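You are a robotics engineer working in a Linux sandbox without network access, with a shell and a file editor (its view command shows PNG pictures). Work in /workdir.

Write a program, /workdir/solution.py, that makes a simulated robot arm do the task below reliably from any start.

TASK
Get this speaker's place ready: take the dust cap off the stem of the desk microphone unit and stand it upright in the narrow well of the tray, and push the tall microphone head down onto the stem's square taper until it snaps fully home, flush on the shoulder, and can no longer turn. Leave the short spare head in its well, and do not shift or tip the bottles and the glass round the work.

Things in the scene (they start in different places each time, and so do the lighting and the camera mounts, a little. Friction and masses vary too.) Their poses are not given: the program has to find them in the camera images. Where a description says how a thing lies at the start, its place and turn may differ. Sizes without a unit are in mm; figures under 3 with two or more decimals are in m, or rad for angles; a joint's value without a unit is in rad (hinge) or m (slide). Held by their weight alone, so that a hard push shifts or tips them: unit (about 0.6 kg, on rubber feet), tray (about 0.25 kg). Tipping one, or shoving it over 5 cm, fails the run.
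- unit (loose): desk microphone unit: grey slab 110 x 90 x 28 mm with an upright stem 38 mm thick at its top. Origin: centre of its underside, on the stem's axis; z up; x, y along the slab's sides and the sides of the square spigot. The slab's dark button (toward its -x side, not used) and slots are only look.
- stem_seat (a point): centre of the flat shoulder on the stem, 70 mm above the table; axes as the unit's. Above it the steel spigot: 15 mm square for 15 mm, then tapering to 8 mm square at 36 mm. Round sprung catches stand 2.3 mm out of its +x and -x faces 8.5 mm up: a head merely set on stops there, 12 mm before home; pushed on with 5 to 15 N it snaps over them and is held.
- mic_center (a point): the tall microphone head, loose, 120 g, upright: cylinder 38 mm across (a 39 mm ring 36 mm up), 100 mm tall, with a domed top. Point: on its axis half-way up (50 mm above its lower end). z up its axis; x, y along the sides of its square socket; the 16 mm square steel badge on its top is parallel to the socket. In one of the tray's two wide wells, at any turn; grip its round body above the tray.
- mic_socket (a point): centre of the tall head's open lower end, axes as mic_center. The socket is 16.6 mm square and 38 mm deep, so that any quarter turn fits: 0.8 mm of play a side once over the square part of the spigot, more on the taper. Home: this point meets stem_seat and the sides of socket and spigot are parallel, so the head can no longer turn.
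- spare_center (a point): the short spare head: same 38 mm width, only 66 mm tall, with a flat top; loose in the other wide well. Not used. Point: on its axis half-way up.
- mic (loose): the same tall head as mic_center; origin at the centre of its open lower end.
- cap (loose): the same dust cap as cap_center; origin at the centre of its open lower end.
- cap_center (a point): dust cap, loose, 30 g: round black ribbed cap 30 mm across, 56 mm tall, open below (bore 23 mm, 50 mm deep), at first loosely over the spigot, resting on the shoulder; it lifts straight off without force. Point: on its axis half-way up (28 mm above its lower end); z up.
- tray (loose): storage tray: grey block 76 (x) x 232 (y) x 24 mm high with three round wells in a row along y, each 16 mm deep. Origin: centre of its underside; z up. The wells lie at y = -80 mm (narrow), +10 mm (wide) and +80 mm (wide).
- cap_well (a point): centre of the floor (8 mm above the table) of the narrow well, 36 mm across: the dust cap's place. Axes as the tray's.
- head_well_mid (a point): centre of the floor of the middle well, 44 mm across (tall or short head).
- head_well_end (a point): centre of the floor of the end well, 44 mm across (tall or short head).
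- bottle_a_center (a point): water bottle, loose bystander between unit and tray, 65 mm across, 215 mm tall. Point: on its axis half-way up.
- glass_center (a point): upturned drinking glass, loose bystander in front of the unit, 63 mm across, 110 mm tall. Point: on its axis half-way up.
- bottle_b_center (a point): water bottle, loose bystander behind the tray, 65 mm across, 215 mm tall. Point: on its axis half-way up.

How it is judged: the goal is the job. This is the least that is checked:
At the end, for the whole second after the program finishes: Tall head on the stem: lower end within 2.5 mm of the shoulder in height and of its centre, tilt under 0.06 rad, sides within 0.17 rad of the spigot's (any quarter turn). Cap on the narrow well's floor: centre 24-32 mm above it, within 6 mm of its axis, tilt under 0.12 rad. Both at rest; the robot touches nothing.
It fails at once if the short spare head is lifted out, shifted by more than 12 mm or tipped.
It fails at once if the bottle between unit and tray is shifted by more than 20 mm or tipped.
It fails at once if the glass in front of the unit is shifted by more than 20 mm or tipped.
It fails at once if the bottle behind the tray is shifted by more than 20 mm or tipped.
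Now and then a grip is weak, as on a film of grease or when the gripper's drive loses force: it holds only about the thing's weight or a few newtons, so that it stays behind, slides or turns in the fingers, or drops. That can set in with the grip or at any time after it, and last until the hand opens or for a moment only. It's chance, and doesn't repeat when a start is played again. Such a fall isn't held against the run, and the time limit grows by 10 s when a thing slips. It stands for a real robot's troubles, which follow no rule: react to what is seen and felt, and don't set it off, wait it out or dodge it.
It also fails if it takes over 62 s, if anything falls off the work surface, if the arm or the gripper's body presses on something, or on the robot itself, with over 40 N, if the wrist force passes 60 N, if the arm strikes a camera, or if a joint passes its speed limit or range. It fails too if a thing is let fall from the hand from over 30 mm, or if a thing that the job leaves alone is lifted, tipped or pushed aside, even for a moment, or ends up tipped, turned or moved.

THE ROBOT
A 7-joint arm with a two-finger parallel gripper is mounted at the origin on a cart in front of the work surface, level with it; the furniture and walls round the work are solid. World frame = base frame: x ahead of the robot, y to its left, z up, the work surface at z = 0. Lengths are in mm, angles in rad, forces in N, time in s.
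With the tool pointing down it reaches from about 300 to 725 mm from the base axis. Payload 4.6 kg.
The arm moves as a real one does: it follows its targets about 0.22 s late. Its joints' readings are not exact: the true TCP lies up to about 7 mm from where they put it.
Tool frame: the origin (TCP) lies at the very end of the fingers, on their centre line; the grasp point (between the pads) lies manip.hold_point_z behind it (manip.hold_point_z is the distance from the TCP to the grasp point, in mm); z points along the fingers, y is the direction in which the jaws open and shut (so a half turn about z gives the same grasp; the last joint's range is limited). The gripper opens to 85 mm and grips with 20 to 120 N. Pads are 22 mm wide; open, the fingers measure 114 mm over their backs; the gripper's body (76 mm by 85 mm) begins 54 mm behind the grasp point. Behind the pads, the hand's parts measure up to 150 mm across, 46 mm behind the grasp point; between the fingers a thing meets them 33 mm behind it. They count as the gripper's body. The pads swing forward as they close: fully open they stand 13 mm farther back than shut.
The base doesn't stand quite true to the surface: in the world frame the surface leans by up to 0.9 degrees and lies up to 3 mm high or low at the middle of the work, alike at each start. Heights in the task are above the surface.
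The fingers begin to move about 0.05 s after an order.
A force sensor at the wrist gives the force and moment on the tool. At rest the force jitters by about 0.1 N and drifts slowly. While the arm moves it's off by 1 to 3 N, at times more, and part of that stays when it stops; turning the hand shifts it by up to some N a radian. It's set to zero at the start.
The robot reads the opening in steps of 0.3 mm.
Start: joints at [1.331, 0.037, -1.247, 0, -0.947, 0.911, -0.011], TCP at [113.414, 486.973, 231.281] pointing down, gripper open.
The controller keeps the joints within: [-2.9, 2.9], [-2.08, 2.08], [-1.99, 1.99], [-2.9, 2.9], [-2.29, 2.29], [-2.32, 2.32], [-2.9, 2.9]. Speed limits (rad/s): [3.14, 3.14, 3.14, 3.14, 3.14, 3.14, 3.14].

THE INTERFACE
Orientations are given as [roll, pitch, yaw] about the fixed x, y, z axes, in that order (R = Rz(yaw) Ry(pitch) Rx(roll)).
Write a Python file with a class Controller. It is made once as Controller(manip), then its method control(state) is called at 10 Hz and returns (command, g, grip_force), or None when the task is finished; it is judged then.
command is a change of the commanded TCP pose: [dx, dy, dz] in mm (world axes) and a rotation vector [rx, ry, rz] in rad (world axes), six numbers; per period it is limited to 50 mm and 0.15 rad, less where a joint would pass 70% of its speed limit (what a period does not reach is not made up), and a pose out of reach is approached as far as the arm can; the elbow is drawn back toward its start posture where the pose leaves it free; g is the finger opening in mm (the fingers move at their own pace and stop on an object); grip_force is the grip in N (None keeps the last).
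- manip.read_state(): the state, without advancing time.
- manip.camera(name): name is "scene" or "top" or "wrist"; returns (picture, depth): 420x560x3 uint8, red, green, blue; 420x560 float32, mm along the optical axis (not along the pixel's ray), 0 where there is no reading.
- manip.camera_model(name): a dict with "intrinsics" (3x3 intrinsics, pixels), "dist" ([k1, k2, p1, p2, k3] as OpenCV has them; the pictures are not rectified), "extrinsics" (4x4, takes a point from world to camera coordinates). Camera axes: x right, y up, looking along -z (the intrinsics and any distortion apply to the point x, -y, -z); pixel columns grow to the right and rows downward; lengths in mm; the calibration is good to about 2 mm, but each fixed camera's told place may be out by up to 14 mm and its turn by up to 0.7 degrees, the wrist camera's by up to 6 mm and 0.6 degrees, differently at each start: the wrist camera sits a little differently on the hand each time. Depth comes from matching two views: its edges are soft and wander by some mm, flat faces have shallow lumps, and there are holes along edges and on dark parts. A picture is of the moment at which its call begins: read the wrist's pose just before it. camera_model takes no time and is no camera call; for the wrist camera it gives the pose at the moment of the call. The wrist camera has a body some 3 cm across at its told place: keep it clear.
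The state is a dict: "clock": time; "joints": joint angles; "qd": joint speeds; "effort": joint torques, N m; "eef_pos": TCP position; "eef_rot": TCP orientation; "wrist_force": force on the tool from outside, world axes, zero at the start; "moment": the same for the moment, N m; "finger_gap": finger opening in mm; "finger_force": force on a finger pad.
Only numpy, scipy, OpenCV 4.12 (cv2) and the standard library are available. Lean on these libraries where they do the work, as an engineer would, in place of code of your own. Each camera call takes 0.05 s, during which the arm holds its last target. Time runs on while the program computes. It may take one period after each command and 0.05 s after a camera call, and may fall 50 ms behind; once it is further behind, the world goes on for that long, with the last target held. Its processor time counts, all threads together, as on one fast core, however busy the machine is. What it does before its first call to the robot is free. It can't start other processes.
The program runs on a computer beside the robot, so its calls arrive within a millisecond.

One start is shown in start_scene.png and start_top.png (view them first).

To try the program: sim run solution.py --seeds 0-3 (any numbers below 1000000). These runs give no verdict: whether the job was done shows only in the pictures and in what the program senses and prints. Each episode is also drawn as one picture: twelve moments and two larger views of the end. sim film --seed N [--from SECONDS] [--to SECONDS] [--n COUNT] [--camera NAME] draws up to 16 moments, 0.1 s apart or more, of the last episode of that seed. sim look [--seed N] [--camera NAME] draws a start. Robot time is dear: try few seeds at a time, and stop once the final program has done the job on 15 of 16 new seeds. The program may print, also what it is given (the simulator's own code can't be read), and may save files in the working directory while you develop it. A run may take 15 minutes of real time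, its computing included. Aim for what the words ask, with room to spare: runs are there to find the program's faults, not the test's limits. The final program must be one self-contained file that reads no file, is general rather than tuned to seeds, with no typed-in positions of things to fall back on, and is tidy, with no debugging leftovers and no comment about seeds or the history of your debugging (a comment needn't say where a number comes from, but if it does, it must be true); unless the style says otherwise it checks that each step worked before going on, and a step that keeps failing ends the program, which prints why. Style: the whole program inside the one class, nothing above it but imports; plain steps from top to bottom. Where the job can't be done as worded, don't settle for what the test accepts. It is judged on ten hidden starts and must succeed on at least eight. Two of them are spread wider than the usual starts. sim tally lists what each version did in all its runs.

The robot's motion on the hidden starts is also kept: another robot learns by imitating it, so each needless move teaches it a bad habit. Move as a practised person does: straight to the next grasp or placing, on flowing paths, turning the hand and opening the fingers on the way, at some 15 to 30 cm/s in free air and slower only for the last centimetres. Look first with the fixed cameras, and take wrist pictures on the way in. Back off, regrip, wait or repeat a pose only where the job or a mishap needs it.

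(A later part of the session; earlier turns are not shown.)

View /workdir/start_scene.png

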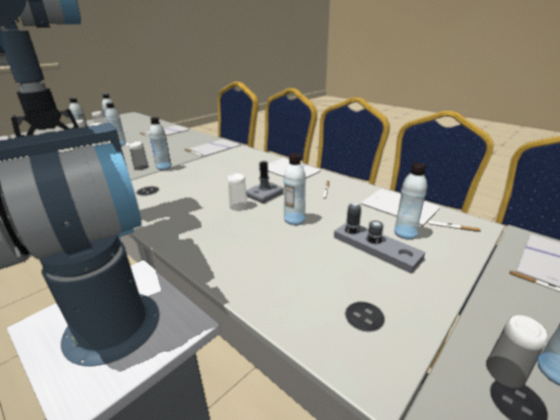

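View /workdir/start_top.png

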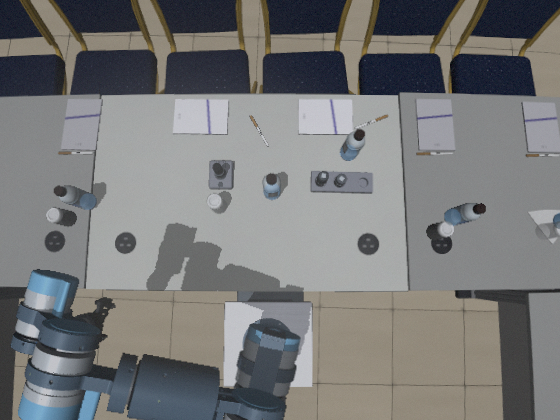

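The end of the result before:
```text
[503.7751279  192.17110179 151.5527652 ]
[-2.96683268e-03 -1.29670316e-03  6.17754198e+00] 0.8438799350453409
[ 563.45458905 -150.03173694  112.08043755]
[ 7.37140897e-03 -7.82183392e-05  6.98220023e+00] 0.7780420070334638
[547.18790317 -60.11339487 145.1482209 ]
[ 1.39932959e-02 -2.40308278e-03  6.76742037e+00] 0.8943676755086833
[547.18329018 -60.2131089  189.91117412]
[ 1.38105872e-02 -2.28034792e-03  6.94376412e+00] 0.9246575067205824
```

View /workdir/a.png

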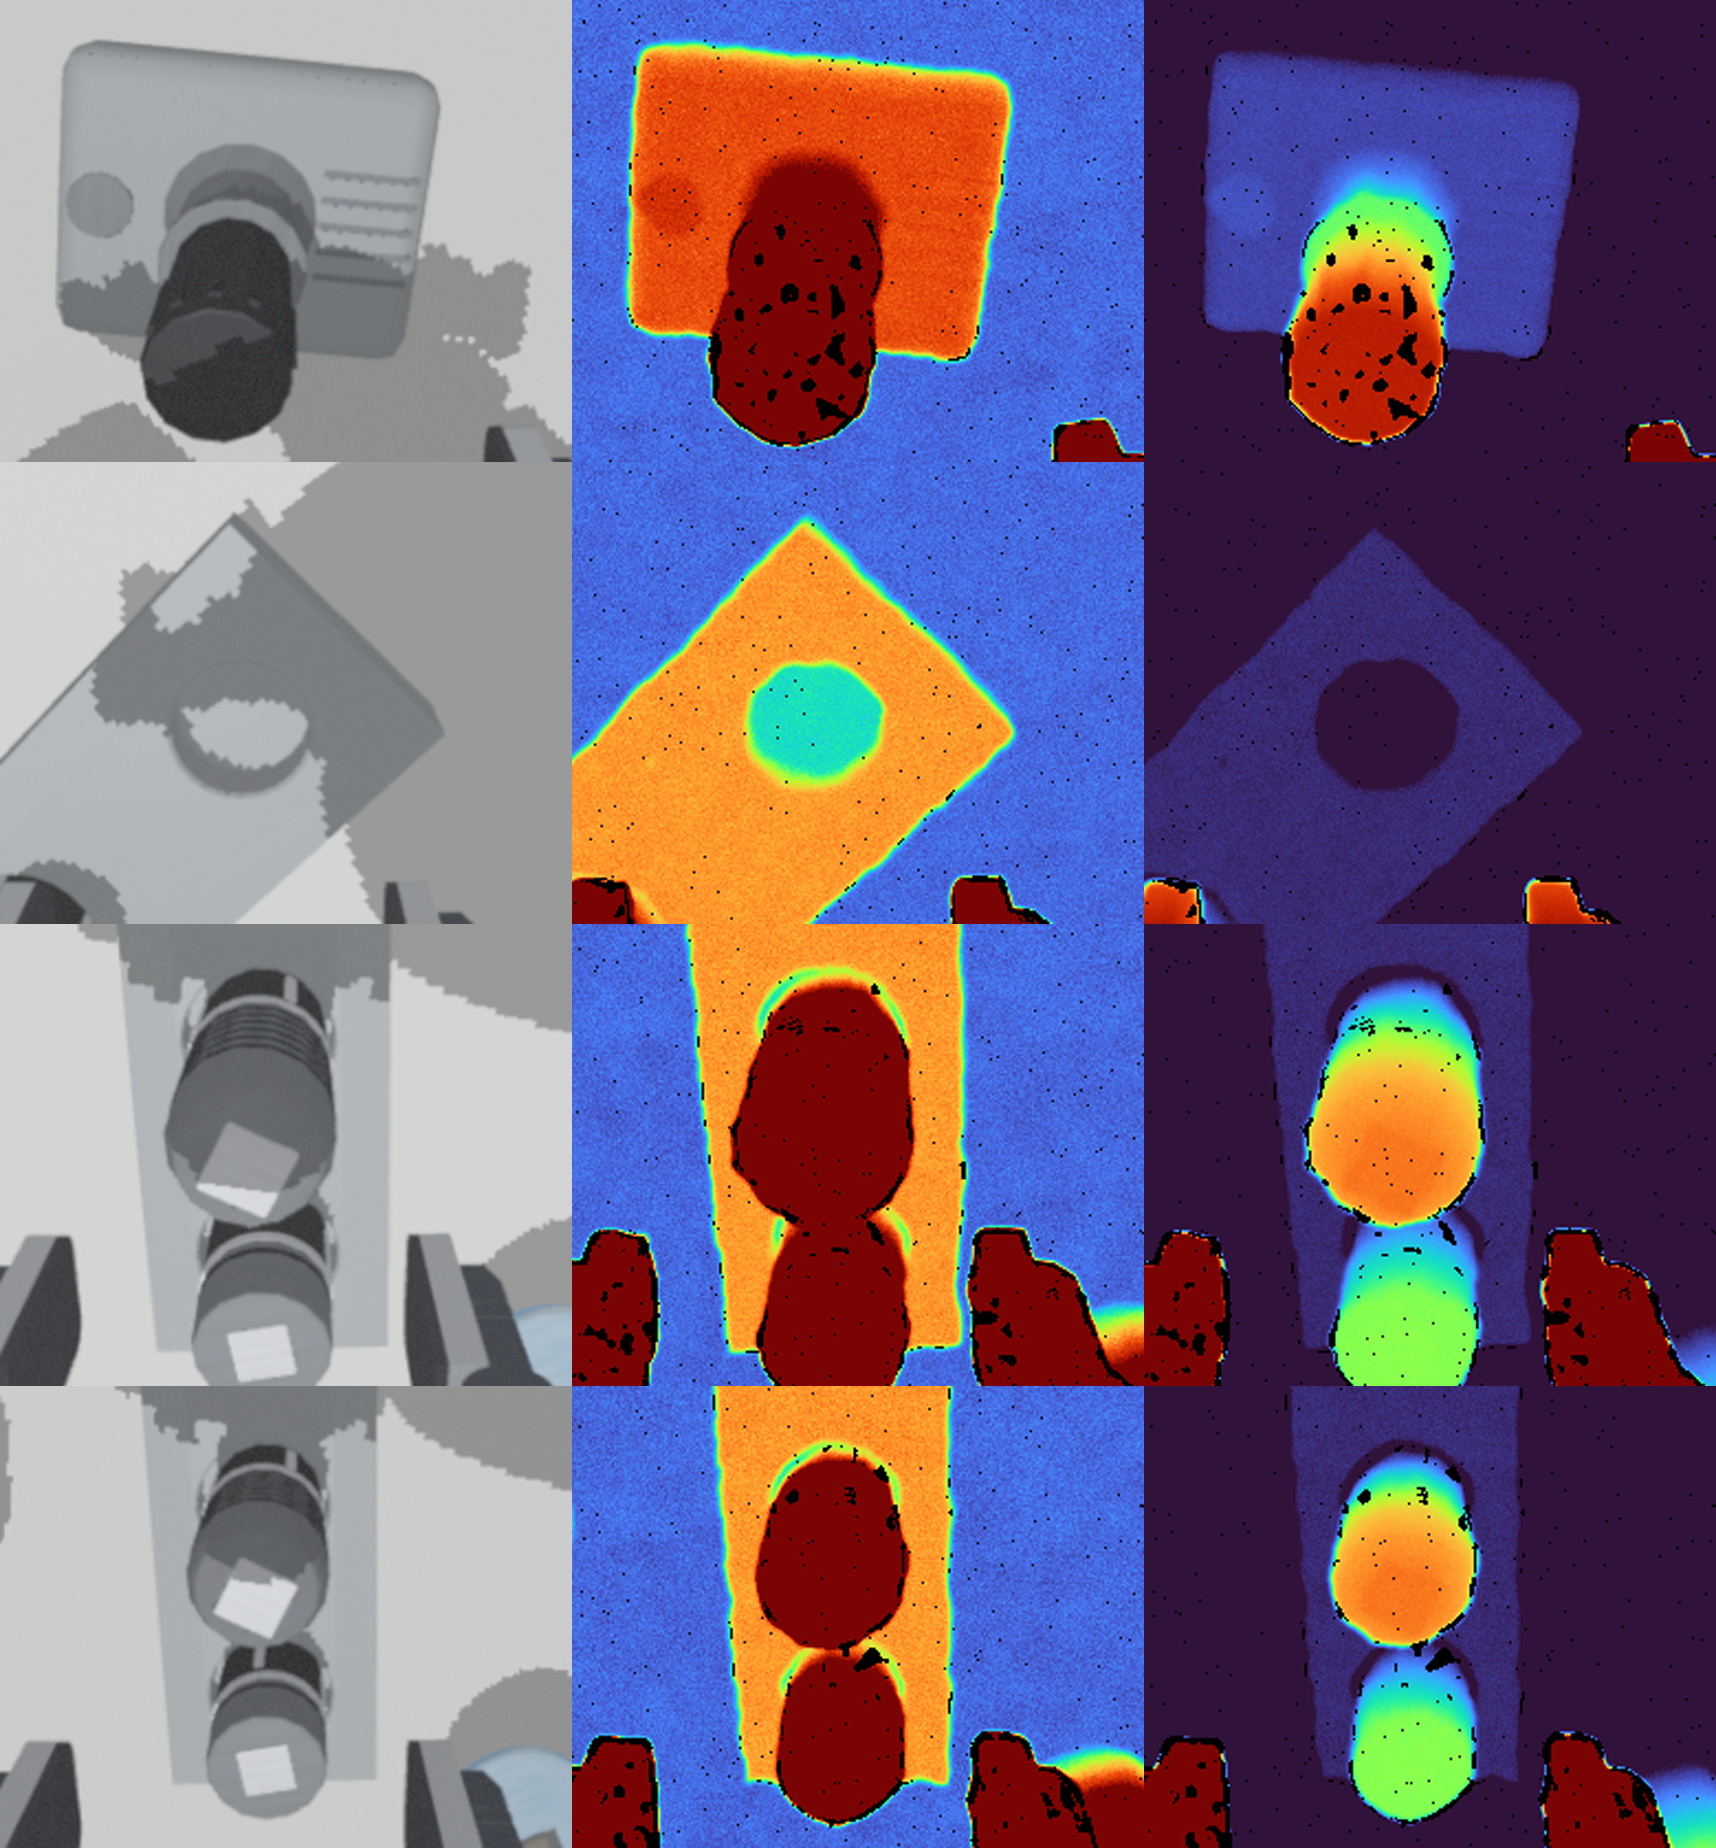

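```bash
cd /workdir; cat > solution.py <<'E'
from itertools import product
from types import SimpleNamespace

import cv2
import numpy as np
from scipy.interpolate import BSpline
from scipy.ndimage import gaussian_filter1d, map_coordinates
from scipy.optimize import least_squares
from scipy.spatial.transform import Rotation


class Controller:
    """Moves the dust cap from the stem to the tray, then snaps the tall head onto the stem.

    Lengths are in mm. A hand pose is [x, y, z, yaw, pitch], pitch being about the jaws' direction
    (0: pointing down). A slab's pose is [x, y, table height there, yaw].
    Steps that take time are generators that yield one command per control period.
    """

    UP = np.array([0.0, 0.0, 1.0])
    SEAT, SPIGOT, CATCH = 70.0, 36.0, 12.0      # shoulder over the table; tip and catches over it
    WELL_FLOOR, CAP_WELL_Y = 8.0, -80.0
    SPEED, ACCELERATION, TURN_RATE = 270.0, 600.0, 1.1
    TRIES = 4

    def __init__(self, manip):
        cv2.setNumThreads(1)
        self.manip = manip
        self.cap = SimpleNamespace(name="cap", radius=15.0, length=56.0, rounding=1.0,
                                   grip_depth=29.0, force=25.0)
        self.head = SimpleNamespace(name="head", radius=19.0, length=100.0, rounding=12.0,
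                                    grip_depth=38.0, force=60.0, turn=None)
        self.unit = SimpleNamespace(half=np.array([55.0, 45.0]), height=26.0)
        self.tray = SimpleNamespace(half=np.array([38.0, 116.0]), height=24.0)
        self.held = None
        self.opening, self.force = 85.0, 20.0
        self.mount_fix = np.eye(4)
        self.rays = {}
        knots = np.r_[0, 0, 0, np.linspace(0, 1, 4), 1, 1, 1]
        self.arc_basis = BSpline(knots, np.eye(6), 3)(np.linspace(0, 1, 61))
        self.steps = self.job()

    def control(self, state):
        self.state = state
        try:
            return next(self.steps, None)
        except RuntimeError as reason:
            print("Stopped:", reason)
            return None

    # ------------------------------------------------------------------ the job

    def job(self):
        self.target = np.r_[self.state["eef_pos"], self.state["eef_rot"][2], 0.0]
        self.survey()
        self.calibrate_wrist_camera()
        self.choose_yaws()

        for _ in range(self.TRIES):
            if (yield from self.pick(self.cap)) and (yield from self.stand_cap_in_well()):
                break
            yield from self.recover(self.cap)
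        else:
            raise RuntimeError("the cap could not be stood in its well")

        for _ in range(self.TRIES):
            if (yield from self.pick(self.head)) and (yield from self.push_head_home()):
                break
            yield from self.recover(self.head)
        else:
            raise RuntimeError("the head could not be pushed home")

        yield from self.rise(self.head.grip_depth + 30)
        yield from self.settle(10)
        print("Done: the cap stands in its well and the head is home.")

    def pick(self, thing):
        """Go to a standing thing, looking on the way in, and grip it. True if it is held."""
        def goal():
            return np.r_[thing.top - thing.grip_depth * self.UP, thing.grip_yaw, 0]

        def look(view):
            if thing.base is not None:
                self.track_slab(view, thing.base)
            self.track_standing(view, thing)

        self.opening = 2 * thing.radius + 22
        thing.seen = False
        if not (yield from self.travel(goal, look, thing, approach=thing.grip_depth + 25)):
            return False
        if not thing.seen:
            return self.report(f"the {thing.name} is not where it was expected")
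        yield from self.settle(2)
        self.opening, self.force = 0.0, thing.force
        yield from self.wait_for_fingers()
        if abs(self.state["finger_gap"] - 2 * thing.radius) > 4:
            return self.report(f"the fingers missed the {thing.name}")
        self.held = thing
        self.note_hold(self.hand_frame(self.state), thing.top, self.UP)
        return True

    def stand_cap_in_well(self):
        """Carry the cap to the narrow well and let go. True if it then stands on the floor."""
        cap = self.cap

        def floor():
            return self.point_on(self.tray, self.CAP_WELL_Y, self.WELL_FLOOR)

        def goal():
            return self.pose_to_stand(floor() + 0.5 * self.UP, self.well_yaw)

        if not (yield from self.travel(goal, lambda view: self.track_slab(view, self.tray),
                                       self.tray, approach=45)):
            return False
        yield from self.settle(1)
        yield from self.release()
        cap.base = self.tray
        if self.track_standing(self.wrist_view(), cap):
            off = cap.top - cap.length * self.UP - floor()
            if np.hypot(*off[:2]) < 5 and abs(off[2]) < 4:
                return True
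        return self.report("the cap does not stand on the well's floor")

    def push_head_home(self):
        """Carry the head to the stem, push it on and let go. True if it then sits on the shoulder."""
        head = self.head
        if head.turn is None:
            return self.report("the head's badge was not seen")

        def seat():
            return self.point_on(self.unit, 0, self.SEAT)

        def square_yaw(near):
            return near + self.quarter_wrap(self.unit.pose[3] - head.hand_turn - near)

        def goal():
            return self.pose_to_stand(seat() + (self.SPIGOT + 6) * self.UP, square_yaw(yaw))

        if self.on_stem(head):
            yaw = square_yaw(self.target[3])
        else:
            yaws = square_yaw(self.target[3]) + np.pi / 2 * np.arange(-3, 4)
            costs = self.yaw_costs(seat() + (head.length - head.grip_depth) * self.UP, yaws, head)
            yaw = yaws[np.argmin(costs + abs(yaws - self.target[3]))]
            if not (yield from self.travel(goal, lambda view: self.track_slab(view, self.unit),
                                           self.unit, approach=25, end_speed=45)):
                return False
        if not (yield from self.press(self.pose_to_stand(seat(), square_yaw(yaw)))):
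            return False
        yield from self.release()
        head.base = self.unit
        view = self.wrist_view()
        self.track_slab(view, self.unit)
        if self.track_standing(view, head) and self.on_stem(head):
            if head.top[2] - head.length - seat()[2] < 3:
                return True
        return self.report("the head is not home")

    def recover(self, thing):
        raise RuntimeError("no recovery")
        yield

    def report(self, mishap):
        print(f"{self.state['clock']:.1f} s: {mishap}")
        return False

    def on_stem(self, thing):
        off = thing.top - thing.length * self.UP - self.point_on(self.unit, 0, self.SEAT)
        return np.hypot(*off[:2]) < 5 and -6 < off[2] < self.SPIGOT - 4

    # ------------------------------------------------------------------ moving

    def command(self, pose):
        """One period's command, which takes the commanded pose to the given one."""
        turn = self.attitude(pose) * self.attitude(self.target).inv()
        step = np.r_[pose[:3] - self.target[:3], turn.as_rotvec()]
        share = 1 / max(1, np.linalg.norm(step[:3]) / 48, np.linalg.norm(step[3:]) / 0.148)
        self.target = self.target + share * (pose - self.target)
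        return share * step, self.opening, self.force

    def travel(self, goal, look, subject, approach, end_speed=0.0):
        """Fly round the obstacles to goal(), which look(view) refines on the way in.

        False if the held thing slips or the hand meets something.
        """
        planned = goal()
        path = self.plan_path(planned, subject, approach)
        times = self.timetable(path, end_speed)
        start, rest_force = self.manip.read_state()["clock"], self.state["wrist_force"]
        shift = np.zeros(5)
        while True:
            left = np.linalg.norm(self.state["eef_pos"] - goal()[:3])
            beside = np.linalg.norm(self.state["eef_pos"][:2] - goal()[:2])
            looking = beside < 110 and 12 < left < 260
            if looking or self.held:
                view = self.wrist_view()
                if self.held and not self.track_held(view):
                    return False
                if looking:
                    look(view)
            if np.linalg.norm(self.state["wrist_force"] - rest_force) > 14:
                return self.report("the hand met something on its way")
            if np.linalg.norm(self.state["eef_pos"] - self.target[:3]) > 130:
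                raise RuntimeError("the arm does not follow its path")
            now = self.manip.read_state()["clock"] + 0.1 - start
            if beside < 110:
                limit = np.array([10, 10, 10, 0.05, 0.05])
                shift += np.clip((goal() - planned - shift) * (0.6 if now < times[-1] else 1), -limit, limit)
            pose = np.array([np.interp(now, times, column) for column in path.T]) + shift
            yield self.command(pose)
            if now >= times[-1] and np.allclose(self.target, goal(), atol=0.01):
                return True

    def rise(self, height):
        path = self.target + np.outer(np.linspace(0, height, 30), [0, 0, 1, 0, 0])
        times = self.timetable(path, 0.0)
        for now in np.arange(0.1, times[-1] + 0.1, 0.1):
            yield self.command(np.array([np.interp(now, times, column) for column in path.T]))

    def settle(self, tolerance):
        """Let the arm catch up with its target."""
        for _ in range(8):
            if np.linalg.norm(self.state["eef_pos"] - self.target[:3]) < tolerance:
                return
            yield self.command(self.target)

    def press(self, home):
        """Push the held head down the spigot, giving way sideways, until it meets a firm stop."""
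        rest_force = self.state["wrist_force"]
        give = np.zeros(2)
        for _ in range(80):
            force = self.state["wrist_force"] - rest_force
            above = self.state["eef_pos"][2] - home[2]
            if force[2] > (22 if above < self.CATCH + 5 else 10):
                break
            if self.target[2] < home[2] - 5:
                yield from self.settle(1)
                break
            sideways = np.sign(force[:2]) * np.maximum(abs(force[:2]) - 1.5, 0)
            give += np.clip(0.04 * sideways, -0.3, 0.3)
            step = np.interp(self.target[2] - home[2], [0, self.CATCH, self.SPIGOT], [0.8, 2, 4])
            yield self.command(np.r_[home[:2] + give, self.target[2] - step, home[3:]])
        yield self.command(np.r_[self.target[:2], self.state["eef_pos"][2], self.target[3:]])
        return True

    def wait_for_fingers(self):
        yield self.command(self.target)
        for _ in range(15):
            gap = self.state["finger_gap"]
            yield self.command(self.target)
            if abs(self.state["finger_gap"] - gap) < 0.5 or abs(self.state["finger_gap"] - self.opening) < 6:
                return

    def release(self):
        self.opening = 2 * self.held.radius + 22
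        self.held = None
        yield from self.wait_for_fingers()

    # ------------------------------------------------------------------ planning

    def obstacles(self, ignore=None):
        """Upright cylinders [x, y, radius, top, wanted clearance] that stand for the things."""
        table = self.unit.pose[2]
        rows = [[*(xy + self.survey_error), radius, table + top, 28]
                for xy, radius, top in self.bystanders]
        rows.append([*self.point_on(self.tray, self.spare_y, 0)[:2], 22, table + 74, 14])
        rows += [[*self.point_on(self.tray, y, 0)[:2], 45, table + 24, 6] for y in (-80, 0, 80)]
        rows.append([*self.unit.pose[:2], 65, table + 28, 6])
        if ignore is not self.unit and getattr(ignore, "base", None) is not self.unit:
            rows.append([*self.unit.pose[:2], 19, table + self.SEAT + self.SPIGOT, 14])
        rows += [[*thing.top[:2], thing.radius, thing.top[2], 14] for thing in (self.cap, self.head)
                 if thing is not self.held and thing is not ignore]
        return np.array(rows)

    def hand_balls(self, gap):
        """Balls [x, y, z, radius], in the tool frame, that cover the hand and its camera."""
        finger = [(gap / 2 + 6, -14, 13), (gap / 2 + 8, -34, 14), (gap / 4 + 32, -50, 19),
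                  (54, -68, 22), (42, -92, 24)]
        balls = [(0, side * y, z, radius) for side in (-1, 1) for y, z, radius in finger]
        balls += [(0, 0, z, 49) for z in (-110, -150, -190, -230)]
        return np.array(balls + [(83, 14, -142, 27), (55, 8, -142, 22)], float)

    def crowding(self, poses, balls, obstacles):
        """For each hand pose, by how much the balls fall short of the wanted clearance."""
        flat = poses.reshape(-1, 5)
        centres = flat[:, None, :3] + balls[:, :3] @ self.attitude(flat).as_matrix().transpose(0, 2, 1)
        x, y, z = (centres[..., k, None].astype(np.float32) for k in range(3))
        ox, oy, radius, top, wanted = obstacles.T.astype(np.float32)
        out, over = np.sqrt((x - ox) ** 2 + (y - oy) ** 2) - radius, z - top
        distance = np.sqrt(np.maximum(out, 0) ** 2 + np.maximum(over, 0) ** 2) + np.minimum(np.maximum(out, over), 0)
        short = ((wanted - distance).max(axis=2) + balls[:, 3]).max(axis=1)
        return np.maximum(short, 0).reshape(poses.shape[:-1])

    def yaw_costs(self, point, yaws, thing):
        """The cost of coming straight down to a point at each yaw: crowding and the last joint's range."""
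        poses = np.array([[[*(point + up * self.UP), yaw, 0] for up in (0, 25, 50, 80)] for yaw in yaws])
        obstacles = self.obstacles(thing)
        obstacles = obstacles[np.linalg.norm(obstacles[:, :2] - point[:2], axis=1) > 25]
        obstacles[:, 4] *= 1.3
        crowding = self.crowding(poses, self.hand_balls(2 * thing.radius + 22), obstacles).max(axis=1)
        twist = abs(yaws - np.arctan2(point[1], point[0]))
        return 0.2 * crowding + 0.1 * twist + 100 * np.maximum(twist - 2.4, 0)

    def choose_yaws(self):
        """The hand's yaws at the cap, the well and the head: with room, and with the least turning."""
        cap, head = self.cap, self.head
        well = self.point_on(self.tray, self.CAP_WELL_Y, self.WELL_FLOOR + cap.length - cap.grip_depth)
        yaws = np.arange(-3.2, 3.2, 0.1)
        a, b, c = np.ix_(yaws, yaws, yaws)
        at_cap, at_well, at_head = np.ix_(self.yaw_costs(cap.top - cap.grip_depth * self.UP, yaws, cap),
                                          self.yaw_costs(well, yaws, cap),
                                          self.yaw_costs(head.top - head.grip_depth * self.UP, yaws, head))
        total = at_cap + at_well + at_head + 0.3 * (a - self.target[3]) ** 2 + 0.3 * (b - a) ** 2 + (c - b) ** 2
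        cap.grip_yaw, self.well_yaw, head.grip_yaw = yaws[list(np.unravel_index(total.argmin(), total.shape))]

    def plan_path(self, goal, subject, approach):
        """Straight up out of the place, along the shortest clear arc, and straight down to the goal."""
        start, balls = self.target, self.hand_balls(max(self.opening, self.state["finger_gap"]))
        lift = 0.0
        if self.held:
            thing = self.held
            along = np.linspace(thing.radius, thing.length - 0.6 * thing.radius, 3)
            balls = np.vstack([balls, np.c_[thing.hand_top - np.outer(along, thing.hand_axis), [thing.radius] * 3]])
            lift = self.SPIGOT + 14 if self.on_stem(thing) else 30
        for thing in (self.cap, self.head):
            if thing is not self.held and np.linalg.norm(thing.top[:2] - start[:2]) < 30:
                lift = max(lift, thing.top[2] + 10 - start[2])
        first, last = start + [0, 0, lift, 0, 0], goal + [0, 0, approach, 0, 0]
        across = np.array([first[1] - last[1], last[0] - first[0], 0, 0, 0])
        span = np.linalg.norm(across)
        if span < 15:
            first, last = start, goal + [0, 0, np.clip(start[2] - goal[2] - 15, 0, approach), 0, 0]
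            return self.resample([start, last, goal])

        arcs = []
        low = max(first[2], last[2] + min(30, span / 4))
        for height, side, steep_up, steep_down in product(low + np.array([8, 30, 55, 80, 110, 140, 175, 210]),
                                                          (0, -50, 50, -100, 100, -160, 160), (0.4, 1), (0.6, 1)):
            points = first + np.outer([0, 0, 1 / 3, 2 / 3, 1, 1], last - first)
            points[2:4] += side * across / span
            points[1:5, 2] = (first[2] + steep_up * (height - first[2]), height, height,
                              last[2] + steep_down * (height - last[2]))
            if lift == 0:
                points[1, :2] += 0.4 * (1 - steep_up) * (points[2, :2] - points[1, :2])
            arcs.append(self.arc_basis @ points)
        arcs = np.array(arcs)
        reach = np.hypot(arcs[..., 0], arcs[..., 1])
        lengths = np.linalg.norm(np.diff(arcs[..., :3], axis=1), axis=2).sum(axis=1)
        costs = (lengths + 0.5 * arcs[..., 2].max(axis=1)
                 + 10 * np.maximum(min(320, *reach[0, [0, -1]]) - reach.min(axis=1), 0)
                 + 10 * np.maximum(reach.max(axis=1) - max(700, *reach[0, [0, -1]]), 0))

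        obstacles = self.obstacles(subject)
        if not self.unit.seen:
            obstacles[:, 4] += 20
        best, best_cost = None, np.inf
        for k in np.argsort(costs):
            if costs[k] >= best_cost:
                break
            crowding = self.crowding(arcs[k, ::2], balls, obstacles)
            unavoidable = np.maximum(crowding[0] * np.linspace(1.4, -1, len(crowding)),
                                     crowding[-1] * np.linspace(-1, 1.4, len(crowding)))
            cost = costs[k] + 25 * np.maximum(crowding - np.maximum(unavoidable, 0), 0).max()
            if cost < best_cost:
                best, best_cost = arcs[k], cost
        return self.resample([start, *best, goal])

    @staticmethod
    def resample(poses):
        """The same path in even steps of about 2 mm, a turn of 1 rad counting as 60 mm."""
        poses = np.array(poses)
        along = np.r_[0, np.cumsum(np.linalg.norm(np.diff(poses, axis=0) * [1, 1, 1, 60, 60], axis=1) + 1e-6)]
        even = np.linspace(0, along[-1], int(along[-1] / 2) + 4)
        return np.array([np.interp(even, along, column) for column in poses.T]).T

    def timetable(self, path, end_speed):
        """When to be at each pose of a path: brisk in the open, easing into bends and into the end."""
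        steps = np.diff(path, axis=0)
        lengths = np.linalg.norm(steps * [1, 1, 1, 60, 60], axis=1) + 1e-9
        heading = gaussian_filter1d(steps[:, :3] / lengths[:, None], 4, axis=0)
        bend = np.linalg.norm(np.gradient(heading, axis=0), axis=1) / lengths
        turning = np.linalg.norm(steps[:, 3:], axis=1) / lengths
        along = np.cumsum(lengths) - lengths / 2
        limit = np.minimum.reduce([np.full(len(steps), self.SPEED),
                                   np.sqrt(1.5 * self.ACCELERATION / (bend + 1e-9)),
                                   self.TURN_RATE / (turning + 1e-9),
                                   np.sqrt(2 * self.ACCELERATION * along),
                                   np.sqrt(end_speed ** 2 + 0.7 * self.ACCELERATION * (lengths.sum() - along))])
        speed = np.sqrt((limit ** 2 + 2 * self.ACCELERATION * abs(along[:, None] - along)).min(axis=1))
        return np.r_[0, np.cumsum(lengths / speed)]

    # ------------------------------------------------------------------ geometry

    @staticmethod
    def attitude(pose):
        yaw, pitch = pose[..., 3], pose[..., 4]
        return Rotation.from_euler("xyz", np.stack([np.full_like(yaw, np.pi), pitch, yaw], axis=-1))

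    @staticmethod
    def frame(rotation, origin):
        matrix = np.eye(4)
        matrix[:3, :3], matrix[:3, 3] = rotation.as_matrix(), origin
        return matrix

    def hand_frame(self, state):
        return self.frame(Rotation.from_euler("xyz", state["eef_rot"]), state["eef_pos"])

    @staticmethod
    def into(frame, points):
        return (points - frame[:3, 3]) @ frame[:3, :3]

    @staticmethod
    def quarter_wrap(angle):
        return (angle + np.pi / 4) % (np.pi / 2) - np.pi / 4

    def point_on(self, slab, y, height):
        """The point at y along a slab's centre line and at a height over the table."""
        return slab.pose[:3] + y * np.array([-np.sin(slab.pose[3]), np.cos(slab.pose[3]), 0]) + height * slab.up

    def note_hold(self, hand, top, axis):
        """Remember how the held thing lies in the hand."""
        thing = self.held
        thing.hand_top, thing.hand_axis = self.into(hand, top), axis @ hand[:3, :3]
        if not hasattr(thing, "gripped_at"):
            thing.gripped_at = thing.hand_top
            if thing is self.head and thing.turn is not None:
                thing.hand_turn = thing.turn - np.arctan2(hand[1, 0], hand[0, 0])

    def pose_to_stand(self, point, yaw):
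        """The hand pose that puts the held thing's lower end at a point."""
        thing, pose = self.held, np.r_[point, yaw, 0]
        pose[:3] -= self.attitude(pose).apply(thing.hand_top - thing.length * thing.hand_axis)
        return pose

    # ------------------------------------------------------------------ seeing

    def take_view(self, name, stride):
        """A picture with its depth as world points, and their heights over the table seen in it."""
        state, model = self.manip.read_state(), self.manip.camera_model(name)
        picture, depth = self.manip.camera(name)
        hand, camera = self.hand_frame(state), np.linalg.inv(model["extrinsics"])
        if name == "wrist":
            camera = hand @ self.mount_fix @ np.linalg.inv(hand) @ camera
        if name not in self.rays:
            pixels = np.dstack(np.meshgrid(np.arange(0.0, depth.shape[1], stride), np.arange(0.0, depth.shape[0], stride)))
            flat = cv2.undistortPoints(pixels.reshape(-1, 1, 2), model["intrinsics"], model["dist"]).reshape(pixels.shape)
            self.rays[name] = np.dstack([flat * [1, -1], -np.ones(flat.shape[:2])])
        depth = depth[::stride, ::stride]
        rays = self.rays[name] @ camera[:3, :3].T
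        points = camera[:3, 3] + rays * depth[..., None]
        x, y, z = np.moveaxis(points, 2, 0)
        valid = (depth > 0) & (z > -60) & (x > 200) & (x < 900) & (abs(y) < 560)

        plane = np.zeros(3)
        low = points[::3, ::3][(valid & (z < 45))[::3, ::3]]
        if len(low) > 200:
            terms = np.c_[low[:, :2], np.ones(len(low))]
            plane[2] = np.percentile(low[:, 2], 30)
            for tolerance in (12, 7, 4):
                flat = abs(low[:, 2] - terms @ plane) < tolerance
                plane = np.linalg.lstsq(terms[flat], low[flat, 2], rcond=None)[0]
        up = np.r_[-plane[:2], 1]
        return SimpleNamespace(picture=picture, model=model, camera=camera, hand=hand, gap=state["finger_gap"],
                               rays=rays, points=points, valid=valid, plane=plane, up=up,
                               heights=points @ up - plane[2])

    def wrist_view(self):
        return self.take_view("wrist", 2)

    def survey(self):
        """Find everything roughly, with the top camera."""
        view = self.take_view("top", 1)
        xy, heights = view.points[..., :2], np.where(view.valid, view.heights, 0)
        raised = cv2.morphologyEx((heights > 55).astype(np.uint8), cv2.MORPH_CLOSE, np.ones((2, 2), np.uint8))
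        count, labels = cv2.connectedComponents(raised)
        posts = []
        for label in range(1, count):
            spots, levels = xy[labels == label], heights[labels == label]
            while len(levels) >= 20 and levels.max() < 300:
                height = np.sort(levels)[-8]
                peak = spots[levels.argsort()[-8]]
                crown = (levels > height - 20) & (np.linalg.norm(spots - peak, axis=1) < 60)
                centre = np.median(spots[crown], axis=0)
                posts.append(SimpleNamespace(xy=centre, height=height, area=crown.sum()))
                others = (np.linalg.norm(spots - centre, axis=1) > 48) & (levels > 55)
                spots, levels = spots[others], levels[others]

        bottles = [post for post in posts if post.height > 170]
        posts = [post for post in posts if post.height < 170]
        if len(posts) < 4 or len(bottles) < 2:
            raise RuntimeError("the top camera does not show all the things")
        glass = max(posts, key=lambda post: post.area * (post.height > 90))
        posts = [post for post in posts if post is not glass]
        tall, spare = min(((a, b) for a in posts for b in posts if a is not b),
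                          key=lambda pair: abs(pair[0].height - 108) + abs(pair[1].height - 74)
                          + abs(np.linalg.norm(pair[0].xy - pair[1].xy) - 70))
        cap = min((post for post in posts if post is not tall and post is not spare),
                  key=lambda post: abs(post.height - 126))
        self.bystanders = [(glass.xy, 33, 110)] + [(post.xy, radius, top) for post in bottles
                                                   for radius, top in ((33, 180), (20, 215))]
        self.survey_error = np.zeros(2)

        row = (tall.xy - spare.xy) / np.linalg.norm(tall.xy - spare.xy)
        tray_starts = [[*((tall.xy + spare.xy) / 2 - 45 * along), np.arctan2(-along[0], along[1]) + turn]
                       for along in (row, -row) for turn in (-0.08, 0, 0.08)]
        unit_starts = [[*cap.xy, yaw] for yaw in np.arange(0, np.pi, 0.1)]
        for slab, starts in ((self.tray, tray_starts), (self.unit, unit_starts)):
            slab.pose = self.fit_slab(view, slab, np.array(starts), 8)
            if slab.pose is None:
                raise RuntimeError("the top camera does not show the unit and the tray")
            slab.up, slab.surveyed, slab.seen = self.UP, slab.pose[:2].copy(), False
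        self.spare_y = min((10, 80), key=lambda y: np.linalg.norm(self.point_on(self.tray, y, 0)[:2] - spare.xy))
        self.cap.base, self.cap.top = self.unit, self.point_on(self.unit, 0, self.SEAT + self.cap.length)
        self.head.base = self.tray
        self.head.top = self.point_on(self.tray, 90 - self.spare_y, self.WELL_FLOOR + self.head.length)

    def calibrate_wrist_camera(self):
        """Correct the wrist camera's told mount by matching the edges of the open finger pads."""
        view = self.wrist_view()
        y = view.gap / 2
        pad = np.array([[(-5, y, -14.25), (7, y, -14.25)],                      # tip
                        [(-10.9, y, -42), (-10.9, y, -20)],                     # far edge
                        [(10.9, y + 1.45, -45), (10.9, y + 1.45, -20)],         # rubber against metal
                        [(10.9, y + 6.55, -28), (10.9, y + 6.55, -45)]])        # metal against finger
        pad[2:] = pad[2:, ::-1]
        edges = np.vstack([pad, pad[:, ::-1] * [1, -1, 1]])
        told = np.linalg.inv(view.hand) @ view.camera

        def mount(x):
            return self.frame(Rotation.from_rotvec(x[3:]) * Rotation.from_matrix(told[:3, :3]), told[:3, 3] + x[:3])

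        starts = [np.r_[along * told[:3, 2], 0, 0, 0] for along in (-6, -3, 0, 3, 6)]
        x, share = self.match_edges(view, edges, lambda x, points: self.into(mount(x), points),
                                    starts, 33, np.array([4, 4, 4, 0.004, 0.004, 0.004]))
        if share < 0.6:
            raise RuntimeError("the finger pads were not found in the wrist picture")
        self.mount_fix = mount(x) @ np.linalg.inv(told)

    def match_edges(self, view, edges, to_camera, starts, search, spread):
        """Fit parameters x so that straight edges, moved by to_camera(x, points), lie on the picture's.

        Going along an edge in the picture, its bright side is on the right. The best start is
        searched for within so many pixels. Returns x and the share of edge points that agree.
        """
        share = np.linspace(0, 1, 12)[:, None, None]
        points = (edges[:, 0] + share * (edges[:, 1] - edges[:, 0])).reshape(-1, 3)
        ahead = points + 0.01 * np.tile(edges[:, 1] - edges[:, 0], (len(share), 1))

        def project(x, spots):
            return cv2.projectPoints(to_camera(x, spots) * [1, -1, -1], np.zeros(3), np.zeros(3),
                                     view.model["intrinsics"], view.model["dist"])[0][:, 0]

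        def outline(x):
            pixels = project(x, points)
            along = project(x, ahead) - pixels
            return pixels, along[:, ::-1] * [-1, 1] / np.linalg.norm(along, axis=1)[:, None]

        grey = cv2.cvtColor(view.picture, cv2.COLOR_RGB2GRAY).astype(np.float32)
        soft = cv2.GaussianBlur(cv2.log(grey + 20), (0, 0), 1.3)
        slope_u, slope_v = (cv2.Sobel(soft, -1, *order, scale=1 / 8) for order in ((1, 0), (0, 1)))
        shifts = np.mgrid[-search:search + 1:1.5, -search:search + 1:1.5].reshape(2, -1).T
        best = -np.inf
        for start in starts:
            pixels, normals = outline(start)
            u, v = np.clip(np.rint(pixels + shifts[:, None]).astype(int), 0, np.array(grey.shape[::-1]) - 1).T
            scores = np.clip(slope_u[v, u].T * normals[:, 0] + slope_v[v, u].T * normals[:, 1], -0.08, 0.08).sum(axis=1)
            if scores.max() > best:
                best, x, found = scores.max(), start, (pixels + shifts[scores.argmax()], normals)
        (pixels, normals), first = found, x

        for reach in (3.5, 2):
            offsets = np.arange(-reach, reach + 0.01, 0.125)
            probes = pixels[:, None] + offsets[:, None] * normals[:, None]
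            profiles = map_coordinates(grey, [probes[..., 1], probes[..., 0]], order=1, mode="nearest")
            rise = gaussian_filter1d(profiles, 5, axis=1, order=1, mode="nearest")
            hits = probes[np.arange(len(probes)), rise.argmax(axis=1)]

            def misfit(x):
                return np.r_[np.sum((project(x, points) - hits) * normals, axis=1) / 0.4, (x - first) / spread]

            fit = least_squares(misfit, x, loss="soft_l1", x_scale=spread, max_nfev=10)
            x = fit.x
            pixels, normals = outline(x)
        return x, np.mean((abs(fit.fun[:len(points)]) < 2) & (rise.max(axis=1) > 0.2))

    def fit_slab(self, view, slab, starts, search):
        """Fit a slab's outline (with the tray's narrow well) to where the depth crosses half its height.

        The best of the starts [x, y, yaw], shifted by up to search, is refined. None if it fits badly.
        """
        level, heights = 14.0, view.heights
        near = np.linalg.norm(view.points[..., :2] - starts[:, :2].mean(axis=0), axis=2) < np.hypot(*slab.half) + search + 60
        taller = cv2.dilate((view.valid & (heights > slab.height + 14)).astype(np.uint8), np.ones((5, 5), np.uint8))
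        usable = view.valid & near & (taller == 0)
        rays = []
        for a, b in ((np.s_[:-1], np.s_[1:]), (np.s_[:, :-1], np.s_[:, 1:])):
            crossing = usable[a] & usable[b] & ((heights[a] > level) != (heights[b] > level))
            share = (level - heights[a][crossing]) / (heights[b][crossing] - heights[a][crossing])
            rays.append(view.rays[a][crossing] + share[:, None] * (view.rays[b][crossing] - view.rays[a][crossing]))
        rays = np.vstack(rays)
        rays = rays[::len(rays) // 250 + 1]
        if len(rays) < 40:
            return None
        # A ray reads above the level if it meets the slab at its top or at the level itself.
        eye = view.camera[:3, 3]
        spots = np.array([eye + rays * ((height + view.plane[2] - eye @ view.up) / (rays @ view.up))[:, None]
                          - height * view.up for height in (slab.height, level)])

        def outside(pose):
            x, y, yaw = (pose[..., k, None, None] for k in range(3))
            dx, dy = spots[..., 0] - x, spots[..., 1] - y
            u, v = np.cos(yaw) * dx + np.sin(yaw) * dy, np.cos(yaw) * dy - np.sin(yaw) * dx
            distance = np.maximum(abs(u) - slab.half[0], abs(v) - slab.half[1])
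            if slab is self.tray:
                distance = np.maximum(distance, 18 - np.hypot(u, v - self.CAP_WELL_Y))
            return distance.min(axis=-2)

        shifts = np.mgrid[-search:search + 1:4, -search:search + 1:4, 0:1].reshape(3, -1).T
        poses = (starts[:, None] + shifts).reshape(-1, 3)
        pose = start = poses[np.minimum(abs(outside(poses)), 5).sum(axis=1).argmin()]
        for reach in (7, 4):
            close = abs(outside(pose)) < reach
            pose = least_squares(lambda p: np.r_[outside(p)[close], (p - start) * [0.1, 0.1, 10]], pose,
                                 loss="soft_l1", x_scale=[1, 1, 0.02], max_nfev=10).x
        if np.sum(abs(outside(pose)) < 3) < max(35, 0.35 * len(rays)):
            return None
        return np.r_[pose[:2], view.plane @ [*pose[:2], 1], pose[2]]

    def track_slab(self, view, slab):
        """Refine a slab's pose from a wrist view; what is known only through it moves along."""
        pose = self.fit_slab(view, slab, slab.pose[None, [0, 1, 3]], 8 if slab.seen else 36)
        if pose is None:
            return
        change = (pose - slab.pose) * (0.6 if slab.seen else 1)
        moved = [slab] + [other for other in (self.unit, self.tray) if not other.seen and other is not slab]
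        slab.pose[3] += change[3]
        slab.up, slab.seen = view.up, True
        for other in moved:
            other.pose[:3] += change[:3]
            for thing in (self.cap, self.head):
                if thing.base is other and thing is not self.held:
                    thing.top = thing.top + change[:3]
        self.survey_error = slab.pose[:2] - slab.surveyed

    def fit_round(self, view, thing, top, axis, lean):
        """Fit the cap's or head's shape to the depth, near the expected top centre and axis.

        lean says how far the axis is likely to be off. Returns the top centre and axis, or None.
        """
        points = view.points[view.valid & (view.heights > 6)]
        along = (points - top) @ axis
        out = np.linalg.norm(points - top - np.outer(along, axis), axis=1)
        near = (out < thing.radius + 9) & (along > -thing.length - 30) & (along < 45)
        points, along, out = points[near], along[near], out[near]
        _, y, z = self.into(view.hand, points).T
        free = (z > 3) | ((abs(y) < view.gap / 2 - 2) & (z > -62))
        crown = free & (out < thing.radius - 6)
        if crown.sum() < 12:
            return None
        rise = np.percentile(along[crown], 80)
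        points = points[free & (along < rise + 8) & (along > rise - 0.68 * thing.length)]
        points = points[::len(points) // 400 + 1]
        if len(points) < 40:
            return None
        start = top + rise * axis

        def tilted(x):
            return (axis + x[3:]) / np.linalg.norm(axis + x[3:])

        def outside(x):
            relative = points - start - x[:3]
            along = relative @ tilted(x)
            out = np.sqrt(np.maximum(np.sum(relative ** 2, axis=1) - along ** 2, 0))
            a, b = out - thing.radius + thing.rounding, along + thing.rounding
            return np.hypot(np.maximum(a, 0), np.maximum(b, 0)) + np.minimum(np.maximum(a, b), 0) - thing.rounding

        x = least_squares(lambda x: np.r_[outside(x), x[3:] / lean], np.zeros(6), loss="soft_l1", f_scale=0.7,
                          x_scale=[1, 1, 1, 0.02, 0.02, 0.02], max_nfev=12, ftol=1e-4).x
        if np.mean(abs(outside(x)) < 2) < 0.6:
            return None
        return start + x[:3], tilted(x)

    def read_badge(self, view, top):
        """The turn of the head's square badge about the vertical, or None if it is not clear."""
        corners = 8.0 * np.array([(1, 1, 0), (-1, 1, 0), (-1, -1, 0), (1, -1, 0)])
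        edges = np.stack([corners, np.roll(corners, 1, axis=0)], axis=1)

        def to_camera(x, points):
            return self.into(view.camera, top + x[:3] + Rotation.from_rotvec(x[3] * self.UP).apply(points))

        starts = [np.array([0, 0, 0, turn]) for turn in np.arange(0, np.pi / 2, np.pi / 24)]
        x, share = self.match_edges(view, edges, to_camera, starts, 6, np.array([3, 3, 2, 0.3]))
        return x[3] if share > 0.65 else None

    def track_standing(self, view, thing):
        """Refine where a standing thing's top is, and the head's turn. True if it was seen."""
        found = self.fit_round(view, thing, thing.top, view.up / np.linalg.norm(view.up), 0.002)
        if found is None:
            return False
        thing.top, thing.seen = found[0], True
        turn = self.read_badge(view, thing.top) if thing is self.head else None
        if turn is not None:
            thing.turn = turn if thing.turn is None else thing.turn + 0.6 * self.quarter_wrap(turn - thing.turn)
        return True

    def track_held(self, view):
        """Refine how the held thing lies in the hand. False if it is gone."""
        thing, rotation = self.held, view.hand[:3, :3]
        if view.gap < 2 * thing.radius - 6:
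            return self.report(f"the {thing.name} slipped from the fingers")
        top, axis = view.hand[:3, 3] + rotation @ thing.hand_top, rotation @ thing.hand_axis
        found = self.fit_round(view, thing, top, axis, 0.02)
        if found is not None:
            top, axis = found
            self.note_hold(view.hand, top, axis)
        thing.top = top
        return True
E
cat > off.py <<'E'
import pickle,time,numpy as np,importlib,sys
from solution import Controller
np.set_printoptions(precision=2,suppress=True,linewidth=200)
class M:
    def __init__(s):s.v={}
    def read_state(s):return s.st
    def camera_model(s,n):return s.v[n][0]
    def camera(s,n):return s.v[n][1:]
def start(o):
    m=M();m.st=o['st'];m.v=o;c=Controller(m);c.state=m.st;c.target=np.r_[m.st['eef_pos'],m.st['eef_rot'][2],0]
    t=[time.process_time()]
    for f in(c.survey,c.calibrate_wrist_camera,c.choose_yaws):f();t.append(time.process_time())
    print(c.unit.pose,c.tray.pose,c.spare_y,len(c.bystanders),c.mount_fix[:3,:3]@[82.8,14,-142.2]+c.mount_fix[:3,3]-[82.8,14,-142.2],np.array([c.cap.grip_yaw,c.well_yaw,c.head.grip_yaw]),np.diff(t))
    return m,c
if __name__=='__main__':
    for i in range(10):start(pickle.load(open('d/s%d.pkl'%i,'rb')))
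    log,pics=pickle.load(open('d/h0.pkl','rb'))
    m,c=start({'st':pics[1][1],'top':pics[0][2:],'wrist':pics[1][2:]})
    for j,p in enumerate(pics[2:],2):
        m.st=p[1];m.v['wrist']=p[2:];t=time.process_time();v=c.wrist_view();t1=time.process_time()
        slab,th=(c.unit,c.cap) if j<17 else (c.tray,c.head)
        f=c.fit_slab(v,slab,slab.pose[None,[0,1,3]],36);t2=time.process_time();c.track_slab(v,slab);t3=time.process_time();ok=c.track_standing(v,th);t4=time.process_time()
        print(j,m.st['eef_pos'],f,ok,th.top,c.point_on(slab,0,126) if j<17 else c.point_on(slab,-80,8),j>=17 and c.read_badge(v,th.top),np.array([t1-t,t3-t2,t4-t3])*1000)
E
OMP_NUM_THREADS=1 OPENBLAS_NUM_THREADS=1 python3 off.py
```

```text
Traceback (most recent call last):
  File "/workdir/off.py", line 16, in <module>
    for i in range(10):start(pickle.load(open('d/s%d.pkl'%i,'rb')))
                       ~~~~~^^^^^^^^^^^^^^^^^^^^^^^^^^^^^^^^^^^^^^^
  File "/workdir/off.py", line 12, in start
    for f in(c.survey,c.calibrate_wrist_camera,c.choose_yaws):f();t.append(time.process_time())
                                                              ~^^
  File "/workdir/solution.py", line 536, in calibrate_wrist_camera
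    raise RuntimeError("the finger pads were not found in the wrist picture")
RuntimeError: the finger pads were not found in the wrist picture
```

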